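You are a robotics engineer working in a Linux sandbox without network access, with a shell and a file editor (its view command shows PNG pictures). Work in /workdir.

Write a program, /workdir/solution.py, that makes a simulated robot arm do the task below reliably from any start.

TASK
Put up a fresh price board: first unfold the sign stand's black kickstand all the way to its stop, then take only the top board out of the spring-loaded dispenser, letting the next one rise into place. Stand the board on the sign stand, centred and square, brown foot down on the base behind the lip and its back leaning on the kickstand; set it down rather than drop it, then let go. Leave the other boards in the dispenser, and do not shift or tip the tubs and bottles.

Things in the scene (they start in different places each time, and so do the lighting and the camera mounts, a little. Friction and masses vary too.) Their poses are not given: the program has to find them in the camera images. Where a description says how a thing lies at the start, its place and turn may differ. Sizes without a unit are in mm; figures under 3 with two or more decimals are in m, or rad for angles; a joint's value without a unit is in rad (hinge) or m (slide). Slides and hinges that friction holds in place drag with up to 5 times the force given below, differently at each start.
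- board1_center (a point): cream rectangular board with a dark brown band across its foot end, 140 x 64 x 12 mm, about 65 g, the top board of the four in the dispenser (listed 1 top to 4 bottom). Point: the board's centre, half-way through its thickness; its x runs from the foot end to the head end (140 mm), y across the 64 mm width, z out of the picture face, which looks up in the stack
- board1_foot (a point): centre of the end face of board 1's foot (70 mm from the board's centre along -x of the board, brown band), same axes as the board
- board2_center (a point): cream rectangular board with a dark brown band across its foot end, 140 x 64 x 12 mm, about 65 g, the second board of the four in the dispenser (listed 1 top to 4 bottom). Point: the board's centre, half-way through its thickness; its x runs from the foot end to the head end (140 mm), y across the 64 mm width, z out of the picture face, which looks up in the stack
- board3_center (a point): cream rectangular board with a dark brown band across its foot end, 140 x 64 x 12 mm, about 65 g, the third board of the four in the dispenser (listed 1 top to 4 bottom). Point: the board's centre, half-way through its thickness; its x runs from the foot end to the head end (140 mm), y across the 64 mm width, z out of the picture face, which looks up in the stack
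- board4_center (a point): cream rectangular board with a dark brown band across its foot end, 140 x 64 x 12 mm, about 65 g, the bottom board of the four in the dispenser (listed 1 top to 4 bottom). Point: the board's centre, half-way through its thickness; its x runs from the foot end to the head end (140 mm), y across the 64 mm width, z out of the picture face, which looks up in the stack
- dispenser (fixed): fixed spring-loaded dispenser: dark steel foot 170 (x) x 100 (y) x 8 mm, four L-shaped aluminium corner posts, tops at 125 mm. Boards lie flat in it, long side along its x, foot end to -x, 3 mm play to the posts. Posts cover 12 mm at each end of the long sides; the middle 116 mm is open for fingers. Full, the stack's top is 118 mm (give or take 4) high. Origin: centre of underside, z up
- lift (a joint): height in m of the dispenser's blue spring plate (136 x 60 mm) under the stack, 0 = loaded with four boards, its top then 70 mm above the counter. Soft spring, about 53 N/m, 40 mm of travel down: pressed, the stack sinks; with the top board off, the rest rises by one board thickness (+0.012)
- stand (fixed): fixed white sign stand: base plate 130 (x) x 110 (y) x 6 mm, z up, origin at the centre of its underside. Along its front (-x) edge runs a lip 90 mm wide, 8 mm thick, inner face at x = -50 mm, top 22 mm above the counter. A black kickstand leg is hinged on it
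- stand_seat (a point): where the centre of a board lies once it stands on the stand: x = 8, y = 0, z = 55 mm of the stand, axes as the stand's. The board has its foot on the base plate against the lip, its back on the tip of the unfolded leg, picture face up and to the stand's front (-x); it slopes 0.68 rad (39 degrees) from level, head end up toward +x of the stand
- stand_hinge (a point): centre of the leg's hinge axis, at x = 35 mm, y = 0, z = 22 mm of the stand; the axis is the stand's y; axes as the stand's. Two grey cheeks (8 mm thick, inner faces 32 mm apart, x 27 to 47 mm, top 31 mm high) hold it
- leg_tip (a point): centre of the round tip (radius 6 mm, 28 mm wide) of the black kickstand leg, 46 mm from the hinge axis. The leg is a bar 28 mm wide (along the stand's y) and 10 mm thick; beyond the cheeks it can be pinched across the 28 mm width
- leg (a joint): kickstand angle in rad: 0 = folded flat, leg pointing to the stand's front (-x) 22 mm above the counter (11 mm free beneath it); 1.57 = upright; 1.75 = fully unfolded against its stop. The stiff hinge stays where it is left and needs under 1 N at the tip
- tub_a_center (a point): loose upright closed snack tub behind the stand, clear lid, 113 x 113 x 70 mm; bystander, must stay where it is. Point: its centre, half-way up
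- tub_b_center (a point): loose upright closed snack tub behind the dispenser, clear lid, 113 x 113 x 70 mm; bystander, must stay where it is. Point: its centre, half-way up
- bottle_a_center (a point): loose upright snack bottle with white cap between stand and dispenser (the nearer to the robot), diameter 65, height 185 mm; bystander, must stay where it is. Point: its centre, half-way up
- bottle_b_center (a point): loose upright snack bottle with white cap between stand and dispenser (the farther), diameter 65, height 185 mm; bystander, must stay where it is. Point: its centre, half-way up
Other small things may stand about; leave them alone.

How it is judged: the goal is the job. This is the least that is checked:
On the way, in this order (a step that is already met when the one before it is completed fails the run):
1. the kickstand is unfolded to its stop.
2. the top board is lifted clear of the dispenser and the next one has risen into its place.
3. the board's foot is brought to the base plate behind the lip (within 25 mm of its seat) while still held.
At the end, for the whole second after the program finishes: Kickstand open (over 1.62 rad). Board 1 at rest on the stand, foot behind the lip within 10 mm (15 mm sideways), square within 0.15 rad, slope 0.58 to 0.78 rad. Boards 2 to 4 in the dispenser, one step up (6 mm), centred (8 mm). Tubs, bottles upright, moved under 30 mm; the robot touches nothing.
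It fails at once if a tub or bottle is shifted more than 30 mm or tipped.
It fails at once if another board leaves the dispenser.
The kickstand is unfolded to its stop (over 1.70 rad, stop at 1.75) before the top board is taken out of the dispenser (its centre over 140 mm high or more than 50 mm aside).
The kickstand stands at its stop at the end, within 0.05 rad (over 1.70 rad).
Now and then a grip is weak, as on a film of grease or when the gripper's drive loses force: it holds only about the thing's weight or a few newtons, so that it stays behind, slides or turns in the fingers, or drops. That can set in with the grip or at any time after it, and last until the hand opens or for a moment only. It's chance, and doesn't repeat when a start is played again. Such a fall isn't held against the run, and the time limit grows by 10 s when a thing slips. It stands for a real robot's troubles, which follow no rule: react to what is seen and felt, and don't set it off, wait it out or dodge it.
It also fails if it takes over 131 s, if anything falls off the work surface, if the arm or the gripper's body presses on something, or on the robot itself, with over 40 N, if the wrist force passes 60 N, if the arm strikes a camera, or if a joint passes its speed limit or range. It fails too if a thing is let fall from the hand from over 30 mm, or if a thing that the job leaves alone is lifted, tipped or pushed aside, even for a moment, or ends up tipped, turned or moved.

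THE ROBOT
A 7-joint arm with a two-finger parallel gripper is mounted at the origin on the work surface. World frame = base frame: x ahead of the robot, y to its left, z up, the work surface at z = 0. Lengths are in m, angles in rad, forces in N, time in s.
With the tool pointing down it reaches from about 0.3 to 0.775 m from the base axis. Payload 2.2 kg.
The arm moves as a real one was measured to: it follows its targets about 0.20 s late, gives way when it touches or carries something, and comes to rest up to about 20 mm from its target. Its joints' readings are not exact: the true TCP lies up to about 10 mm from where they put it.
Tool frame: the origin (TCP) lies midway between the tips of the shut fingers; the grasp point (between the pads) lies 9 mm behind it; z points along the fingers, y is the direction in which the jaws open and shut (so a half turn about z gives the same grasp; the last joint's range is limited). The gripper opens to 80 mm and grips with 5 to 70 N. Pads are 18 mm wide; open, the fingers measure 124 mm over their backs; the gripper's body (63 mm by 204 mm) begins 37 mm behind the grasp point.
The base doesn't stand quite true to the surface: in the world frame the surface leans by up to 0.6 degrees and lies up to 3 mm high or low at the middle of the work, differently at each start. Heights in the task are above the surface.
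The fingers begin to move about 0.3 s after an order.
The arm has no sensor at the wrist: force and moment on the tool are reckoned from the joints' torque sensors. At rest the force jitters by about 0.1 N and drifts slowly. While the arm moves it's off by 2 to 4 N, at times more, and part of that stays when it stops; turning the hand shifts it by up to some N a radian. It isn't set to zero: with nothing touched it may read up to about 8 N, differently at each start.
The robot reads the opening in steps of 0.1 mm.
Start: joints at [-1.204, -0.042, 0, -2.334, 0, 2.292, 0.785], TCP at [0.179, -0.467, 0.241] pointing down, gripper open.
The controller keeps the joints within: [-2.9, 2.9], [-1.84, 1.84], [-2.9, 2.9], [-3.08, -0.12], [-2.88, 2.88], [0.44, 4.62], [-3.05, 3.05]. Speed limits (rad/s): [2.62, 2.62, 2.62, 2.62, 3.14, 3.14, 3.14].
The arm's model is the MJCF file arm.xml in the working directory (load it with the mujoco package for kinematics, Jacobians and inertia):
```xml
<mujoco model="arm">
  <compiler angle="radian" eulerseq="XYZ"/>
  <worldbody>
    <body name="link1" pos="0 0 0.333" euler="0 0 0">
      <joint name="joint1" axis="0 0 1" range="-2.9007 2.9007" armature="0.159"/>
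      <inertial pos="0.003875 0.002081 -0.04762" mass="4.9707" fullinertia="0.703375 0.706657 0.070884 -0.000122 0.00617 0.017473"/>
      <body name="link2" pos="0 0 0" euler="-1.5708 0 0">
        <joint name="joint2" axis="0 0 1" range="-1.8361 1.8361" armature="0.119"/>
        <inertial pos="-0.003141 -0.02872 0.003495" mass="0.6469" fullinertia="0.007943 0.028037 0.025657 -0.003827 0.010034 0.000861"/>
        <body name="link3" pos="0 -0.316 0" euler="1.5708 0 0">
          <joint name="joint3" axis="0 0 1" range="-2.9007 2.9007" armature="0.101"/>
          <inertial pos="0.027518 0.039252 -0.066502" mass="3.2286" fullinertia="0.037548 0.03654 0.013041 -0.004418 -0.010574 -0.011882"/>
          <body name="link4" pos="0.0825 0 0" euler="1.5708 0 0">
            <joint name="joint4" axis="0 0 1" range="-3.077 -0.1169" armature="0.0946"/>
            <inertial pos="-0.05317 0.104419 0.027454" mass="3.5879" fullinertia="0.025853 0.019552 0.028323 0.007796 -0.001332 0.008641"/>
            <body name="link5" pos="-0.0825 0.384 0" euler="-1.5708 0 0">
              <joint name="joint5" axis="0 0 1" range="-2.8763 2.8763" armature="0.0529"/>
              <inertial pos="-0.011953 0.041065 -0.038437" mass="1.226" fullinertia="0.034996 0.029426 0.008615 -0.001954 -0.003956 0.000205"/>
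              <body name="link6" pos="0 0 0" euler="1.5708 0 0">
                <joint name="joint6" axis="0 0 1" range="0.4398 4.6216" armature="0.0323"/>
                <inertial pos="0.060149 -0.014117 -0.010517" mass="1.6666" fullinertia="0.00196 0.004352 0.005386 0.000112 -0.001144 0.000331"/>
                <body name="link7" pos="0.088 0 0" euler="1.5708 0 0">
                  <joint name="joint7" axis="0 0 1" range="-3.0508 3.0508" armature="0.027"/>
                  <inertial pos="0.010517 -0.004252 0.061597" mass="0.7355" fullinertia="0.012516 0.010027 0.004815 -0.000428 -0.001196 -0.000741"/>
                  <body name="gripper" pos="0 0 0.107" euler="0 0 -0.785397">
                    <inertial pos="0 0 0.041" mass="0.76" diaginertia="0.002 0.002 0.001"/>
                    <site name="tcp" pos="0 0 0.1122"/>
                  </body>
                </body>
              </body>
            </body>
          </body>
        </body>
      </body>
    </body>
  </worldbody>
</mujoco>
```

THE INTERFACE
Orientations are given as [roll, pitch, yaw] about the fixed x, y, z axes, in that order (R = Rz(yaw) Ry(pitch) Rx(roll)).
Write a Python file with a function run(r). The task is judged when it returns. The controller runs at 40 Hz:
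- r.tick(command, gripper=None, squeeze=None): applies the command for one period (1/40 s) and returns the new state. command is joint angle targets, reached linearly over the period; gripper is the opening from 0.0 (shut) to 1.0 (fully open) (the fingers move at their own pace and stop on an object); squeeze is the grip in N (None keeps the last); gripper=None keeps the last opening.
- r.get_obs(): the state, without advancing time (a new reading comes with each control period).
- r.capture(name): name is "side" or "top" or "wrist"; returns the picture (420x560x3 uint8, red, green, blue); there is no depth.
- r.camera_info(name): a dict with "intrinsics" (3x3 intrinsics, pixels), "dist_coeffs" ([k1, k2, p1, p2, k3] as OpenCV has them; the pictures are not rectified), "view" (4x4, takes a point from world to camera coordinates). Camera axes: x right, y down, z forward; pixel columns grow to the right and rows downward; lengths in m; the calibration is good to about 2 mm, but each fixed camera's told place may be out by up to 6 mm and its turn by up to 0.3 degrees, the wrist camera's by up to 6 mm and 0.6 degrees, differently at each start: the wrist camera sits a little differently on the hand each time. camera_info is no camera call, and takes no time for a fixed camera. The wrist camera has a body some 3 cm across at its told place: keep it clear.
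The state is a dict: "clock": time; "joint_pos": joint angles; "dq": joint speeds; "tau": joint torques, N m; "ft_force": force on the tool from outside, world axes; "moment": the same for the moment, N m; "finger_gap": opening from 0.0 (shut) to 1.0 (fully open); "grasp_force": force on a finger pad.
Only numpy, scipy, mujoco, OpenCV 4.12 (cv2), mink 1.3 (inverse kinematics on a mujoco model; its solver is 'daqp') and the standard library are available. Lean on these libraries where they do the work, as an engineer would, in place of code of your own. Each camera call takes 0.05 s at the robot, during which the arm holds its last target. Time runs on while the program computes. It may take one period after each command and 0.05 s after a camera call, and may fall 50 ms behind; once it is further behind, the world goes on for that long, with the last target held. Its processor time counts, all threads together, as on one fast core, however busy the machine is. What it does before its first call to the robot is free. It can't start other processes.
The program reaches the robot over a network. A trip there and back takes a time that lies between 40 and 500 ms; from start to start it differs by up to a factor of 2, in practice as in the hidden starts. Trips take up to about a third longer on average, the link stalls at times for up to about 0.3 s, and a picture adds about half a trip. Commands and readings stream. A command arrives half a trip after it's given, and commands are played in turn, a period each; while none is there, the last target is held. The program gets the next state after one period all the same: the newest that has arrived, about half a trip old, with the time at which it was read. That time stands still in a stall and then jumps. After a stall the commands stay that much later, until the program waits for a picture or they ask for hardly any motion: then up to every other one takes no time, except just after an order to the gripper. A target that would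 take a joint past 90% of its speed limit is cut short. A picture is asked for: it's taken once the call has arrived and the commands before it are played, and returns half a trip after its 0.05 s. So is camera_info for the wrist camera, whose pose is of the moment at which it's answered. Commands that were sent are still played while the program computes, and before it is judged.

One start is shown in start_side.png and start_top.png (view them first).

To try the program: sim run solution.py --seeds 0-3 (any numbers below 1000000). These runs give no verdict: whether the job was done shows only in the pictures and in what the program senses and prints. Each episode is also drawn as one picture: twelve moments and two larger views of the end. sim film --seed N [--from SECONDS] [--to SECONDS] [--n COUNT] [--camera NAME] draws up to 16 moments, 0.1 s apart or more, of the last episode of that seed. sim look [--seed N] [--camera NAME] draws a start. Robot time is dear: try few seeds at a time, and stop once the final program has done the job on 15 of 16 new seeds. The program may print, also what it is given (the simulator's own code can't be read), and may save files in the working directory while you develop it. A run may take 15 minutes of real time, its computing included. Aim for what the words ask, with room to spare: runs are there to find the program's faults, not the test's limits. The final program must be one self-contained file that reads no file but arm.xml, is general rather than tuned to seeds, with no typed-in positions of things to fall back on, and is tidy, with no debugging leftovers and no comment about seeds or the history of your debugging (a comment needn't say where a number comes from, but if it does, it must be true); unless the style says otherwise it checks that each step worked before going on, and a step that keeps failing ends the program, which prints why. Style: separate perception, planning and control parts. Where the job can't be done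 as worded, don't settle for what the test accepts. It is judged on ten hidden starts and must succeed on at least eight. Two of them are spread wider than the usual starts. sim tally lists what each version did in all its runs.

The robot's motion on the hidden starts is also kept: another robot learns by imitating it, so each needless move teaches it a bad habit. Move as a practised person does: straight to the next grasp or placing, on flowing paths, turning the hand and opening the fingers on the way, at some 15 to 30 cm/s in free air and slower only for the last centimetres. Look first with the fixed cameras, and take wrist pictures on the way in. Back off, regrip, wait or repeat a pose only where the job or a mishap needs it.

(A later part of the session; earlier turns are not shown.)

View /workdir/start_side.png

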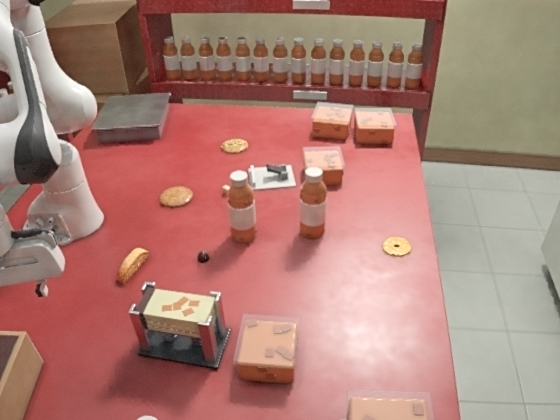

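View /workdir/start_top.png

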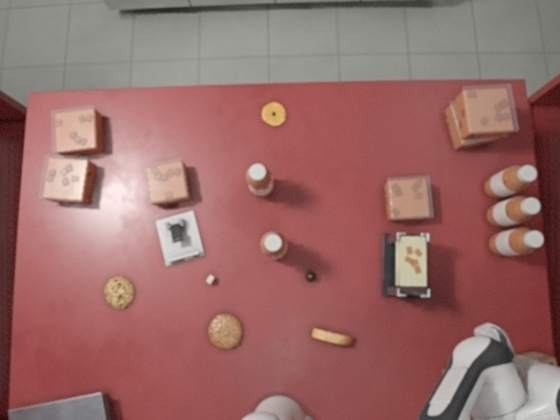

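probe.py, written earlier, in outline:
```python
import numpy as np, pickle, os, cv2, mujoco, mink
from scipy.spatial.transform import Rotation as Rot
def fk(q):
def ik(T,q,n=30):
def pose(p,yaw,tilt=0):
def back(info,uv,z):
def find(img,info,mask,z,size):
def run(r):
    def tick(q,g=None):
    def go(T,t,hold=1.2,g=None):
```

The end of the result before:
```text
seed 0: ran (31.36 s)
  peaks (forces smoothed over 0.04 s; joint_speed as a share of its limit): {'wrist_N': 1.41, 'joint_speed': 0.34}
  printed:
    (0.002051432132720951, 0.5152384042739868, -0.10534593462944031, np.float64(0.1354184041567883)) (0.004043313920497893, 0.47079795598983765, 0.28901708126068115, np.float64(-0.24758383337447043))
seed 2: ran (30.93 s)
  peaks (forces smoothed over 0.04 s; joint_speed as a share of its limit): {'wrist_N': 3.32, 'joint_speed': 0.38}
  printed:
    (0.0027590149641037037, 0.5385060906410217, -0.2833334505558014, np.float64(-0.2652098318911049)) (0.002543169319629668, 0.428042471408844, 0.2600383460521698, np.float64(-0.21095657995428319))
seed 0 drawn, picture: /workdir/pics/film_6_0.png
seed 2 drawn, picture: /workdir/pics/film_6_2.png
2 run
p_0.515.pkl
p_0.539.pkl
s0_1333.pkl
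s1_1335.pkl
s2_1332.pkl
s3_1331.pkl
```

```bash
cd /workdir; cat > an.py <<'E'
import pickle,cv2,numpy as np,glob
from probe import fk
np.set_printoptions(precision=4,suppress=True,linewidth=150)
for k,f in enumerate(sorted(glob.glob('d/p_*'))):
    D=pickle.load(open(f,'rb'))
    a=[p[1][...,::-1] for p in D['pics']]+[D['wrist'][...,::-1]]
    cv2.imwrite('m%d.png'%k,np.vstack([np.hstack(a[i:i+3]) for i in (0,3,6)]))
    for tag,im,o0,o,n in D['pics']:
        qc=D['log'][n-1][0]
        print(tag,round(o0['clock'],3),round(o['clock'],3),(o['joint_pos']-qc)*1e3,(fk(o['joint_pos'])-fk(qc))[:3,3]*1e3,o['ft_force'],o['finger_gap'])
E
python an.py; python -c "import matplotlib"
```

View /workdir/m0.png

View /workdir/m1.png

View /workdir/pics/film_6_0.png

```text
s 7.408 8.05 [ -8.5425  -1.5561   7.5291 -12.9927   0.009  -10.4767  15.8021] [-6.8378  0.8446 -5.9873] [-6.1029 -0.7296 -2.8749] 0.999726708074534
s 10.25 10.883 [ -8.5478  19.9861   7.5393  13.6668   0.0088 -19.3014  15.7874] [-1.0073 -0.2359 -6.5454] [-5.7788 -2.9544 -1.9836] 0.999726708074534
s 13.075 13.667 [ -4.6679  14.3679   7.5379  13.5993   0.0125 -23.04    18.1498] [-0.7805  1.8425 -4.1385] [-6.0265 -0.7272 -1.7193] 0.6005962732919254
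s 16.392 17.008 [  1.9439  34.4309   0.3934  22.2289 -25.4108 -20.2746  30.9414] [ 2.9035  2.3638 -9.3845] [-3.9083 -0.4989 -4.9145] 0.999726708074534
b 21.692 22.333 [-10.3424  -2.0627   6.0789 -22.8749  18.1825  22.3529 -22.0511] [-2.8908 -1.7546 -7.2068] [-4.7798  0.5269 -2.6828] 0.999726708074534
b 24.533 25.15 [-10.3437  17.9456   6.0889  12.9642  18.1552 -20.3315 -21.752 ] [-0.8594 -1.0743 -6.2333] [-4.0041  0.0267 -3.4917] 0.999726708074534
b 27.35 27.95 [-10.344   13.2736   6.0803  11.6436  18.1524 -22.2855 -21.7418] [-1.1715 -1.6158 -4.6114] [-4.9623 -0.8676 -2.84  ] 0.999726708074534
b 29.258 29.858 [-10.3387  13.2737   6.0839  11.6445  18.1587 -22.2831 -21.7505] [-1.1736 -1.6106 -4.6108] [-4.8537 -0.7179 -2.9478] 0.0050683229813664596
s 7.275 7.85 [ -7.6514  -2.6895   7.5287 -15.4334   0.0065  -7.9051  16.2885] [-6.0084  3.0472 -6.1893] [-0.9716  0.4817 -2.7185] 0.999726708074534
s 10.067 10.642 [ -7.6517  20.6534   7.5253  15.5934   0.0129 -19.2077  16.1174] [-0.5765  0.3236 -7.5008] [-0.6188  0.172  -1.3475] 0.999726708074534
s 12.85 13.417 [  0.1153  15.1294   4.6768  14.868    0.0073 -22.6416  19.1692] [ 0.4557  3.1374 -4.9035] [ 0.6065  0.1401 -2.5127] 0.6005962732919254
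s 16.133 16.7 [  2.3773  33.6371  -0.0327  25.8425 -25.7611 -22.0843  31.4425] [  4.0496   0.6896 -10.4474] [ 0.1808  1.6254 -0.7028] 0.999726708074534
b 21.392 21.983 [-14.0503  34.7386  10.8566  25.9736  14.7997 -22.6107 -19.9376] [ 2.3052  1.7404 -7.813 ] [ 0.1535  0.8039 -2.6923] 0.999726708074534
b 24.192 24.767 [-14.0547  17.042   10.8531  11.5363  14.8043 -20.392  -19.8965] [-1.2703 -1.0413 -5.5771] [-1.0676 -0.0943 -0.951 ] 0.999726708074534
b 26.967 27.567 [-14.0577  12.8946  10.8536  10.6823  14.801  -22.1814 -19.9039] [-1.499  -1.4164 -4.2623] [-1.0201 -0.9591 -2.6525] 0.999726708074534
b 28.858 29.467 [-14.0522  12.9002  10.8553  10.681   14.8067 -22.1804 -19.9011] [-1.5023 -1.4138 -4.2655] [-0.9437 -0.9225 -2.5   ] 0.0050683229813664596
Traceback (most recent call last):
  File "<string>", line 1, in <module>
    import matplotlib
ModuleNotFoundError: No module named 'matplotlib'
```

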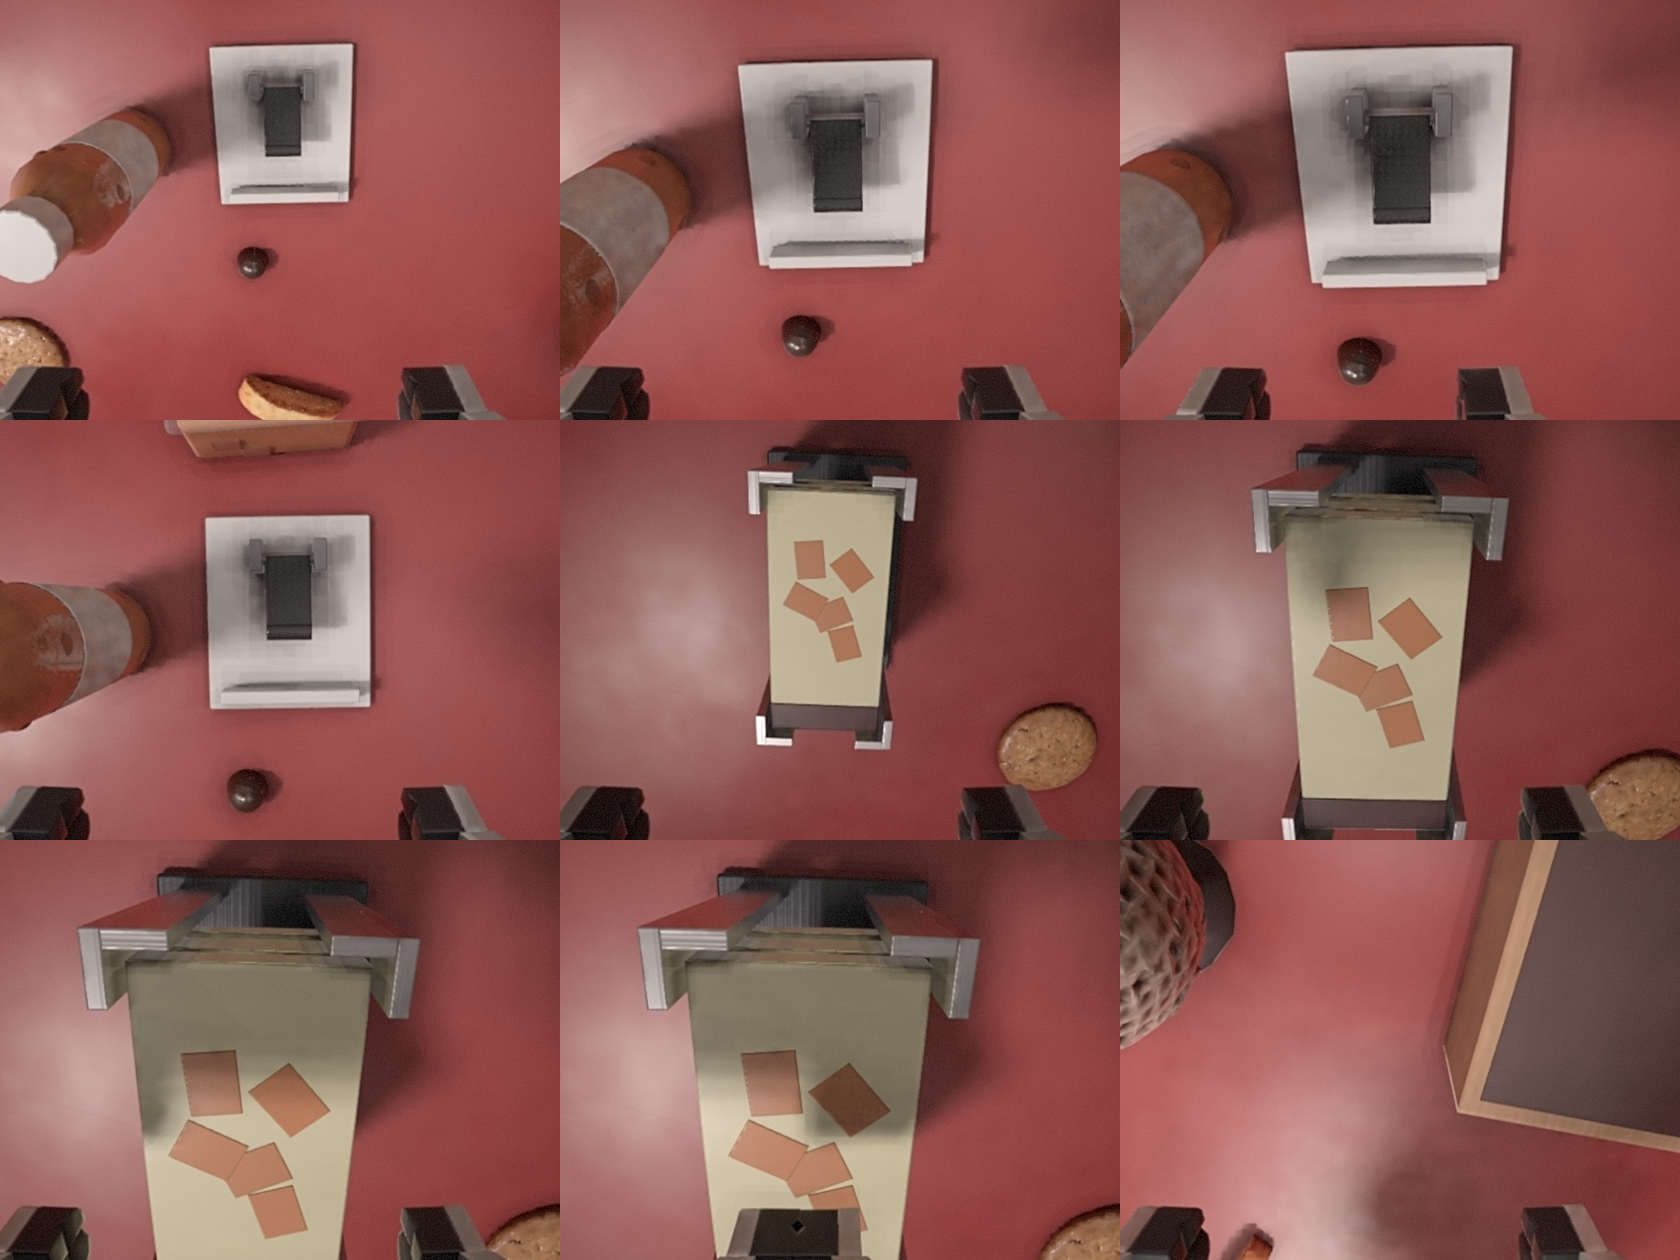

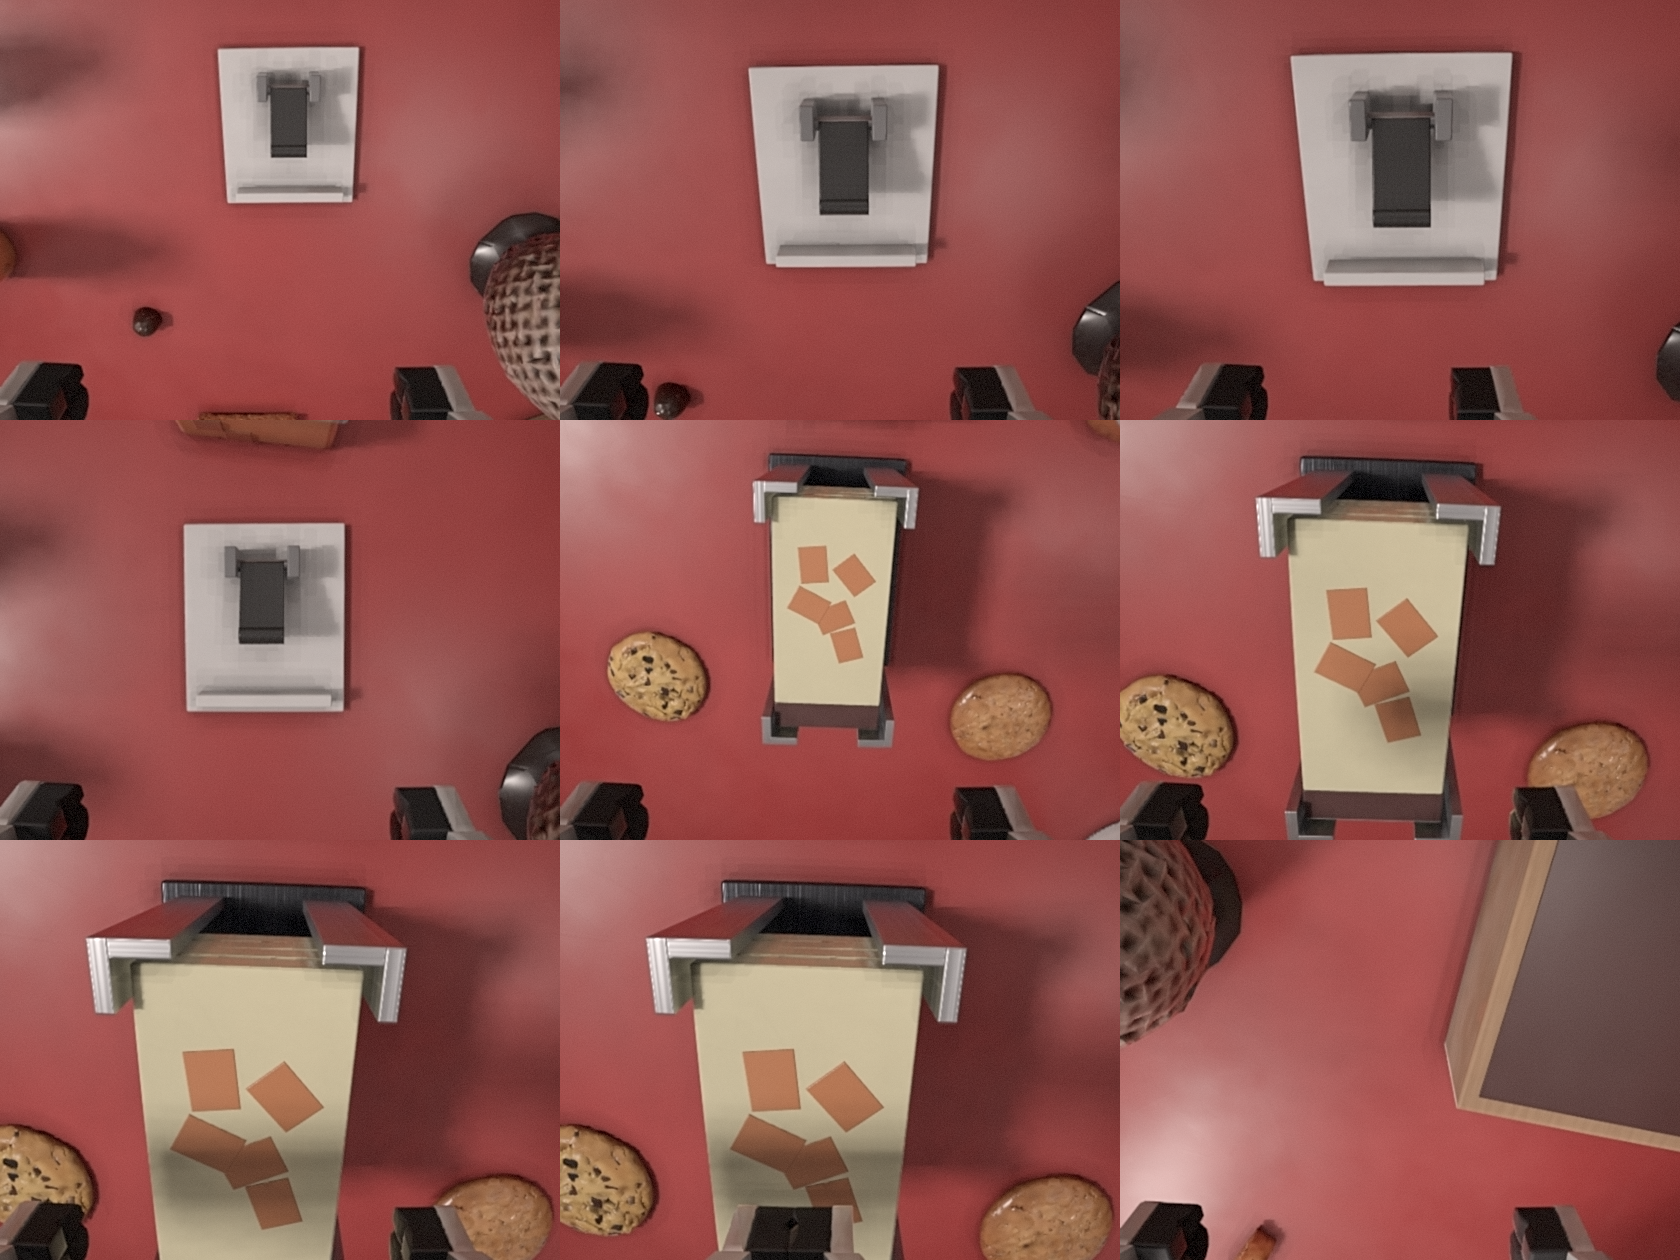

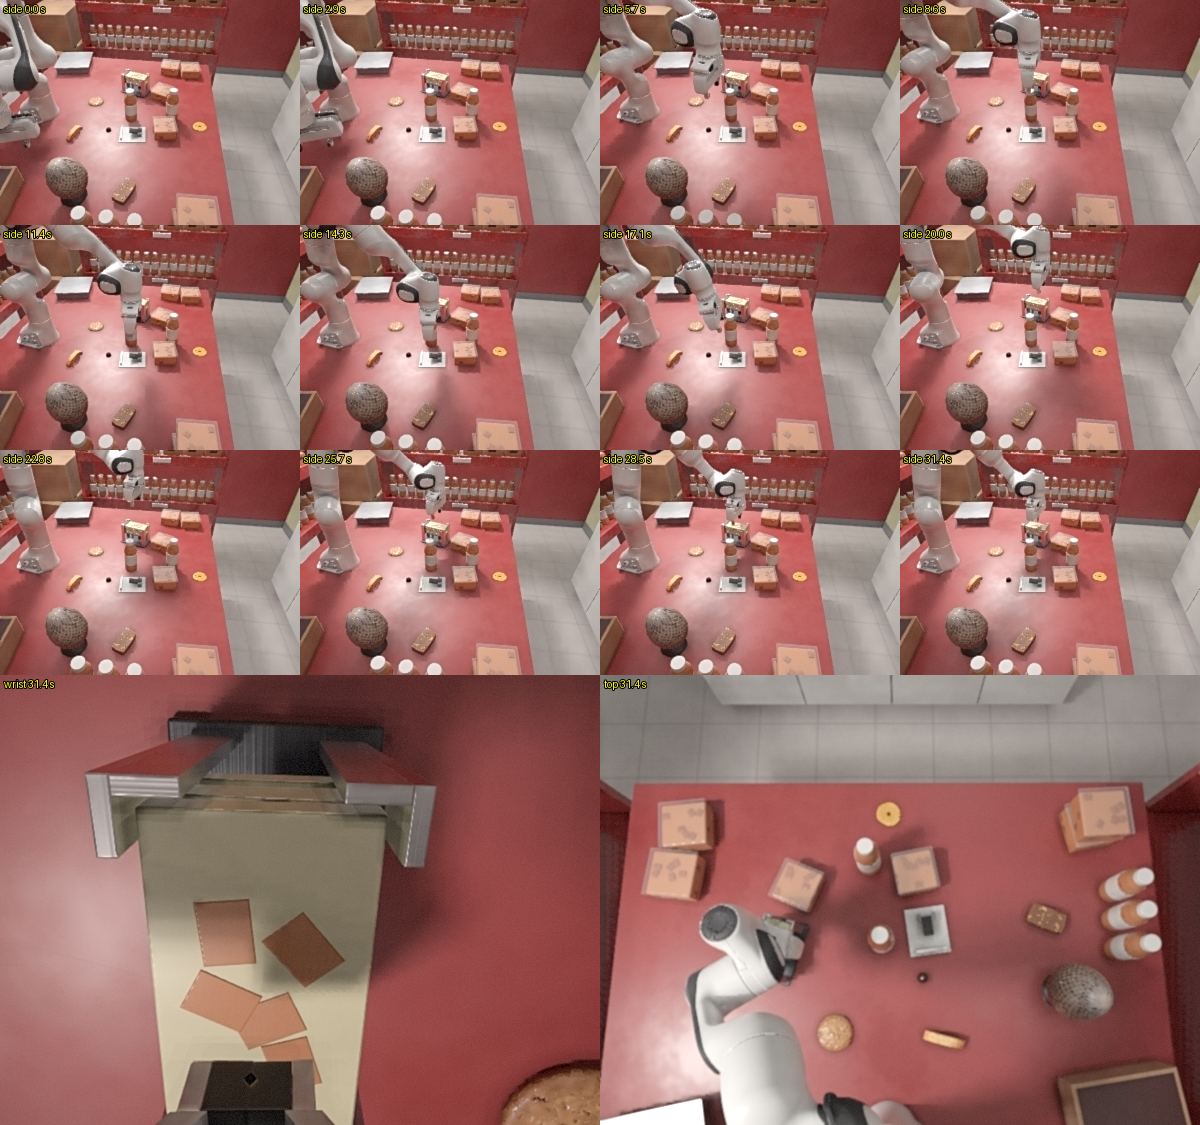

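```bash
cd /workdir; cat > an2.py <<'E'
import pickle,cv2,numpy as np,glob
np.set_printoptions(precision=4,suppress=True,linewidth=170)
def plot(series,f,W=1600,H=190):
    rows=[]
    for ss in series:
        im=np.full((H,W,3),255,np.uint8); lo=min(s.min() for s in ss);hi=max(s.max() for s in ss)+1e-9
        y0=int(H-5-(0-lo)/(hi-lo)*(H-10)); cv2.line(im,(0,y0),(W,y0),(200,200,200))
        for s,c in zip(ss,[(255,0,0),(0,0,255),(0,150,0),(0,0,0)]):
            cv2.polylines(im,[np.c_[np.linspace(0,W,len(s)),H-5-(s-lo)/(hi-lo)*(H-10)].astype(np.int32)],False,c)
        cv2.putText(im,'%.4f..%.4f'%(lo,hi),(5,15),0,.5,(0,0,0)); im[-1]=0;rows.append(im)
    cv2.imwrite(f,np.vstack(rows))
if __name__=='__main__':
  for k,f in enumerate(sorted(glob.glob('d/p_*'))):
    D=pickle.load(open(f,'rb')); L=D['log']
    C=np.array([l[0] for l in L]);Q=np.array([l[1]['joint_pos'] for l in L]);V=np.array([l[1]['dq'] for l in L]);t=np.array([l[1]['clock'] for l in L])
    print(np.round(np.diff(t)[:60],3)); print(np.round(np.diff(t)[205:235],3))
    A=np.gradient(V,axis=0)*40
    for sh in range(4,14,2):
      print('shift',sh)
      for j in range(7):
        e=C[:-sh,j]-Q[sh:,j];v=V[sh:,j];m=abs(v)>.01
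        X=np.c_[v,np.sign(v),np.ones(len(v)),A[sh:,j]][m]
        c=np.linalg.lstsq(X,e[m],rcond=None)[0]
        if sh==8: print(j,c,np.std(X@c-e[m]))
    sh=8
    plot([[C[:-sh,j]-Q[sh:,j],V[sh:,j]*.1] for j in range(7)]+[list(np.array([l[1]['ft_force'] for l in L[sh:]]).T)],'m%d.png'%k)
E
python an2.py
```

View /workdir/m0.png

```text
[0.025 0.025 0.025 0.033 0.017 0.025 0.025 0.025 0.025 0.025 0.017 0.025 0.033 0.025 0.025 0.025 0.025 0.033 0.017 0.025 0.008 0.025 0.042 0.033 0.017 0.025 0.025 0.017
 0.025 0.025 0.017 0.025 0.042 0.033 0.017 0.025 0.025 0.025 0.025 0.025 0.025 0.025 0.025 0.025 0.025 0.025 0.025 0.025 0.025 0.033 0.017 0.025 0.017 0.033 0.025 0.025
 0.025 0.025 0.025 0.025]
[0.025 0.025 0.017 0.025 0.017 0.042 0.025 0.    0.025 0.025 0.667 0.025 0.025 0.025 0.025 0.017 0.025 0.025 0.017 0.025 0.042 0.025 0.017 0.025 0.033 0.017 0.025 0.042
 0.017 0.025]
shift 4
shift 6
shift 8
0 [0.3194 0.01   0.0096 0.0557] 0.013068808092235026
1 [ 0.2397  0.0392 -0.031   0.0592] 0.018901983080160903
2 [ 0.0071  0.     -0.0041  0.0268] 0.000789360385447676
3 [0.3273 0.0217 0.0028 0.0518] 0.02035238381919086
4 [0.2518 0.0418 0.0041 0.0381] 0.017885411291981602
5 [ 0.2759  0.0299 -0.0029  0.042 ] 0.019959231374863287
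6 [0.3252 0.035  0.0065 0.0472] 0.0193402061545041
shift 10
shift 12
[0.025 0.017 0.042 0.025 0.025 0.025 0.025 0.017 0.025 0.025 0.025 0.025 0.025 0.017 0.025 0.025 0.042 0.017 0.033 0.025 0.025 0.017 0.025 0.025 0.025 0.025 0.025 0.033
 0.017 0.033 0.017 0.025 0.008 0.025 0.042 0.025 0.025 0.025 0.025 0.033 0.017 0.033 0.025 0.025 0.025 0.025 0.025 0.025 0.025 0.025 0.025 0.008 0.025 0.033 0.017 0.033
 0.033 0.025 0.025 0.017]
[0.025 0.025 0.025 0.025 0.008 0.025 0.033 0.017 0.05  0.017 0.608 0.017 0.025 0.025 0.033 0.033 0.025 0.008 0.033 0.033 0.025 0.017 0.033 0.017 0.025 0.025 0.025 0.025
 0.025 0.025]
shift 4
shift 6
shift 8
0 [0.3891 0.0049 0.0055 0.0275] 0.04605618998823177
1 [ 0.2927  0.0318 -0.0273  0.0547] 0.026041909719123874
2 [-0.0487  0.0013 -0.0054  0.0112] 0.0025231362551354887
3 [ 0.3365  0.0292 -0.001   0.049 ] 0.030738113024227
4 [0.2507 0.0307 0.0058 0.0334] 0.011663084386700074
5 [ 0.2704  0.031  -0.0027  0.0401] 0.02248830039590065
6 [0.3611 0.0322 0.0109 0.0298] 0.038536236826281156
shift 10
shift 12
```

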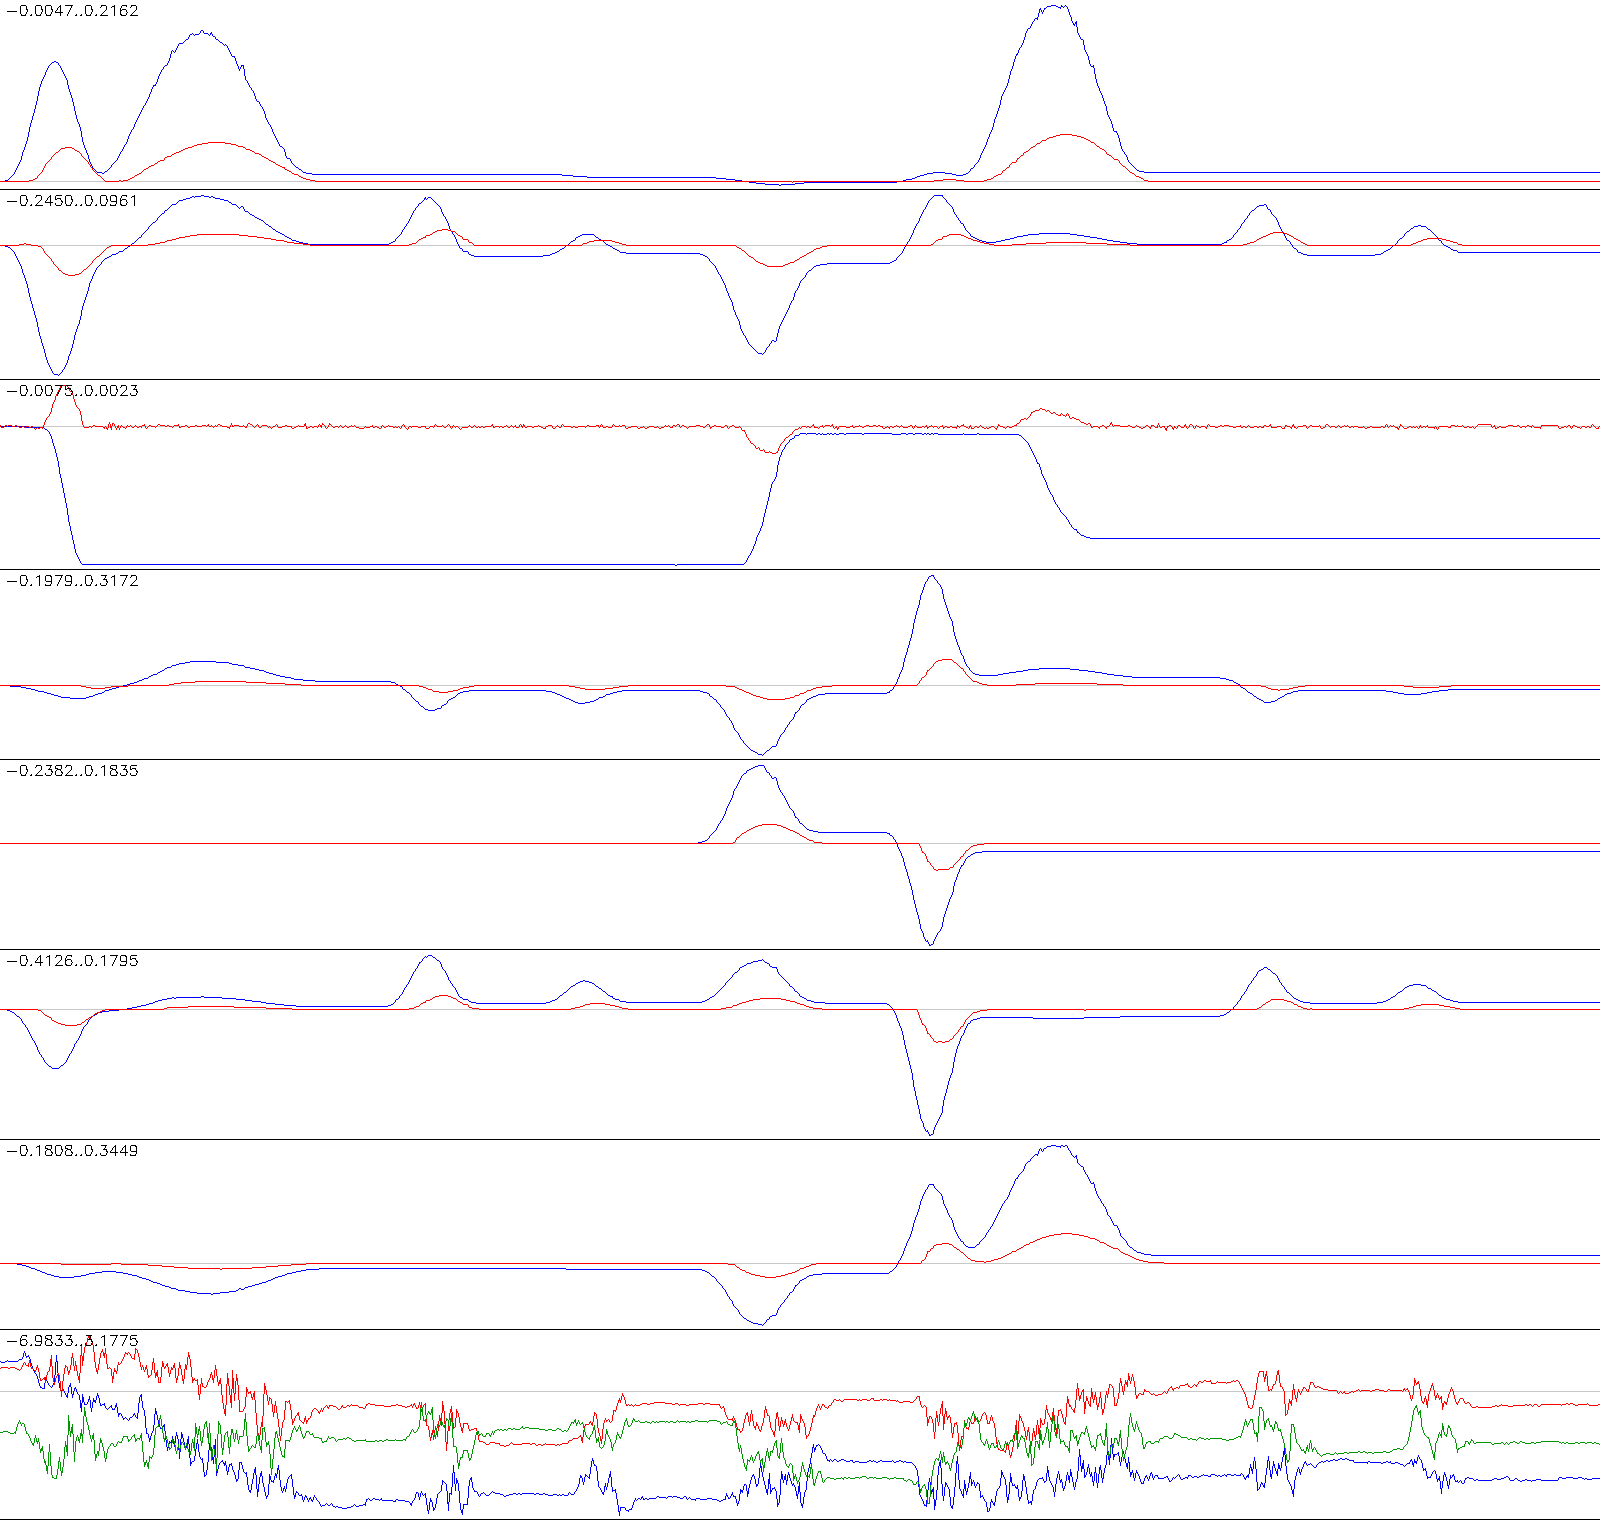

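```bash
cd /workdir; cat > an3.py <<'E'
import pickle,cv2,numpy as np,glob,mujoco
from scipy.signal import savgol_filter
from an2 import plot
np.set_printoptions(precision=3,suppress=True,linewidth=170)
m=mujoco.MjModel.from_xml_path('arm.xml');d=mujoco.MjData(m)
def terms(q,v,a):
    d.qpos[:]=q;d.qvel[:]=v;d.qacc[:]=a;mujoco.mj_inverse(m,d);full=d.qfrc_inverse.copy()
    d.qvel[:]=0;d.qacc[:]=0;mujoco.mj_inverse(m,d);g=d.qfrc_inverse.copy()
    jp=np.zeros((3,7));jr=np.zeros((3,7));mujoco.mj_jac(m,d,jp,jr,d.xpos[-1],m.nbody-1)
    return full-g,g,jp,jr
for k,f in enumerate(sorted(glob.glob('d/p_*'))):
    D=pickle.load(open(f,'rb')); L=D['log']
    C=np.array([l[0] for l in L]);Q=np.array([l[1]['joint_pos'] for l in L]);V=np.array([l[1]['dq'] for l in L]);t=np.array([l[1]['clock'] for l in L]);TAU=np.array([l[1]['tau'] for l in L])
    # command time: tick index on the clock of each segment
    cuts=[0]+sorted(set(p[4] for p in D['pics']))
    tc=np.zeros(len(t))
    for a,b in zip(cuts[:-1],cuts[1:]): tc[a:b]=np.arange(b-a)/40+np.median(t[a:b]-np.arange(b-a)/40)
    tu,iu=np.unique(t,return_index=True)
    Vu=np.array([np.interp(tc,tu,V[iu,j]) for j in range(7)]).T;Qu=np.array([np.interp(tc,tu,Q[iu,j]) for j in range(7)]).T
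    A=savgol_filter(Vu,7,2,deriv=1,delta=.025,axis=0)
    T=[terms(*x) for x in zip(Qu,Vu,A)]
    dyn=np.array([x[0] for x in T]);G=np.array([x[1] for x in T]);JP=np.array([x[2].T@x[2] for x in T]);JR=np.array([x[3].T@x[3] for x in T])
    if k==0: plot([[TAU[:,j]-G[:,j],dyn[:,j]] for j in range(7)],'m0.png')
    Kq=np.array([40,30,50,25,35,25,10.]);Dq=np.array([4,6,5,5,3,2,1.])
    for dl in np.arange(.3,.62,.04):
        E=np.array([np.interp(tc-dl,tc,C[:,j]) for j in range(7)]).T-Qu
        mv=lambda M,x:np.einsum('nij,nj->ni',M,x)
        X=[];Y=[]
        for j in range(7):
            s=abs(Vu[:,j])>.015
            x=np.zeros((s.sum(),4+21));x[:,0]=mv(JP,E)[s,j];x[:,1]=mv(JR,E)[s,j];x[:,2]=-mv(JP,Vu)[s,j];x[:,3]=-mv(JR,Vu)[s,j]
            x[:,4+j]=-np.sign(Vu[s,j]);x[:,11+j]=1;x[:,18+j]=-Vu[s,j]
            X.append(x);Y.append((dyn[:,j]-Kq[j]*E[:,j])[s])
        X=np.vstack(X);Y=np.concatenate(Y);c=np.linalg.lstsq(X,Y,rcond=None)[0]
        print('%.2f'%dl,'%.3f'%np.std(X@c-Y),c[:4],c[4:11],c[11:18],c[18:])
E
python an3.py
```

View /workdir/m0.png

```text
0.30 0.523 [51.479 -1.218  4.45  -0.602] [0.335 0.961 0.506 0.558 1.035 0.594 0.289] [-0.335  0.934 -0.506 -0.219 -0.085  0.045  0.001] [ 11.842   8.    -16.755   7.811   7.74    5.717   2.642]
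0.34 0.390 [96.346  3.261 11.431  0.576] [0.345 0.964 0.457 0.561 0.935 0.553 0.306] [-0.345  1.145 -0.457 -0.395 -0.084 -0.082  0.019] [10.644  7.586 -6.224  7.446  6.835  5.115  2.348]
0.38 0.257 [161.623   9.695  19.01    1.864] [0.367 0.971 0.444 0.589 0.868 0.555 0.341] [-0.367  1.452 -0.444 -0.65  -0.081 -0.236  0.035] [9.312 7.275 1.863 7.043 5.728 4.35  2.026]
0.42 0.135 [261.535  15.858  27.371   2.597] [0.399 0.965 0.453 0.676 0.831 0.591 0.385] [-0.399  1.855 -0.453 -0.989 -0.076 -0.387  0.048] [7.748 7.184 5.517 6.566 4.474 3.403 1.671]
0.46 0.101 [417.014  18.684  35.435   2.322] [0.434 0.919 0.435 0.867 0.814 0.647 0.416] [-0.434  2.365 -0.435 -1.423 -0.075 -0.495  0.057] [5.798 7.456 5.347 6.019 3.164 2.278 1.288]
0.50 0.228 [622.802  21.156  35.875   1.766] [0.478 0.821 0.394 1.124 0.813 0.744 0.451] [-0.478  3.005 -0.394 -1.979 -0.083 -0.604  0.066] [3.534 8.146 3.863 5.494 1.753 0.977 0.888]
0.54 0.395 [737.191  23.65   16.73    1.056] [0.48  0.648 0.377 1.245 0.816 0.831 0.483] [-0.48   3.314 -0.377 -2.295 -0.094 -0.671  0.068] [ 1.519  8.417  3.168  4.727  0.239 -0.31   0.463]
0.58 0.524 [635.718  21.477 -11.037   0.105] [0.399 0.452 0.385 1.102 0.789 0.802 0.462] [-0.399  2.856 -0.385 -1.991 -0.109 -0.59   0.06 ] [ 0.144  7.199  3.3    3.42  -1.199 -1.294  0.032]
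0.30 0.839 [-33.799  10.035 -16.193   2.228] [0.092 0.633 0.486 0.347 0.882 0.689 0.376] [-0.136  0.745 -0.486 -0.008 -0.177 -0.118  0.01 ] [14.36   8.955 43.554  8.148  7.224  5.587  3.013]
0.34 0.779 [-27.907  21.417 -16.068   4.549] [0.076 0.647 0.648 0.275 0.851 0.723 0.444] [-0.189  0.983 -0.648 -0.209 -0.169 -0.321  0.049] [13.613  8.321 43.358  7.653  6.083  4.832  2.859]
0.38 0.742 [-24.005  35.442 -16.977   6.584] [0.054 0.652 0.862 0.214 0.845 0.797 0.547] [-0.248  1.255 -0.862 -0.454 -0.152 -0.555  0.08 ] [12.851  7.739 39.676  7.04   4.743  3.919  2.661]
0.42 0.742 [-22.39   42.922 -17.312   6.457] [0.022 0.625 1.002 0.191 0.841 0.827 0.614] [-0.253  1.382 -1.002 -0.58  -0.122 -0.686  0.091] [11.863  7.086 35.804  6.226  3.421  2.962  2.326]
0.46 0.775 [-25.485  38.417 -16.271   4.217] [-0.015  0.563  0.922  0.198  0.819  0.765  0.583] [-0.183  1.26  -0.922 -0.481 -0.101 -0.631  0.083] [10.43   6.19  41.113  5.246  2.229  2.057  1.873]
0.50 0.818 [-35.311  29.076 -14.62    1.918] [-0.04   0.494  0.631  0.207  0.788  0.675  0.497] [-0.106  1.027 -0.631 -0.282 -0.097 -0.497  0.071] [ 8.636  5.073 61.984  4.196  1.027  1.15   1.414]
0.54 0.850 [-46.028  21.528 -12.408   0.434] [-0.053  0.443  0.296  0.214  0.756  0.611  0.42 ] [-0.057  0.834 -0.296 -0.116 -0.107 -0.384  0.063] [ 6.751  3.841 88.496  3.107 -0.278  0.183  0.988]
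0.58 0.871 [-52.895  16.57   -9.734  -0.45 ] [-0.061  0.411  0.039  0.226  0.718  0.57   0.364] [-0.028  0.709 -0.039 -0.01  -0.122 -0.311  0.061] [  4.952   2.586 109.602   1.99   -1.625  -0.812   0.583]
```

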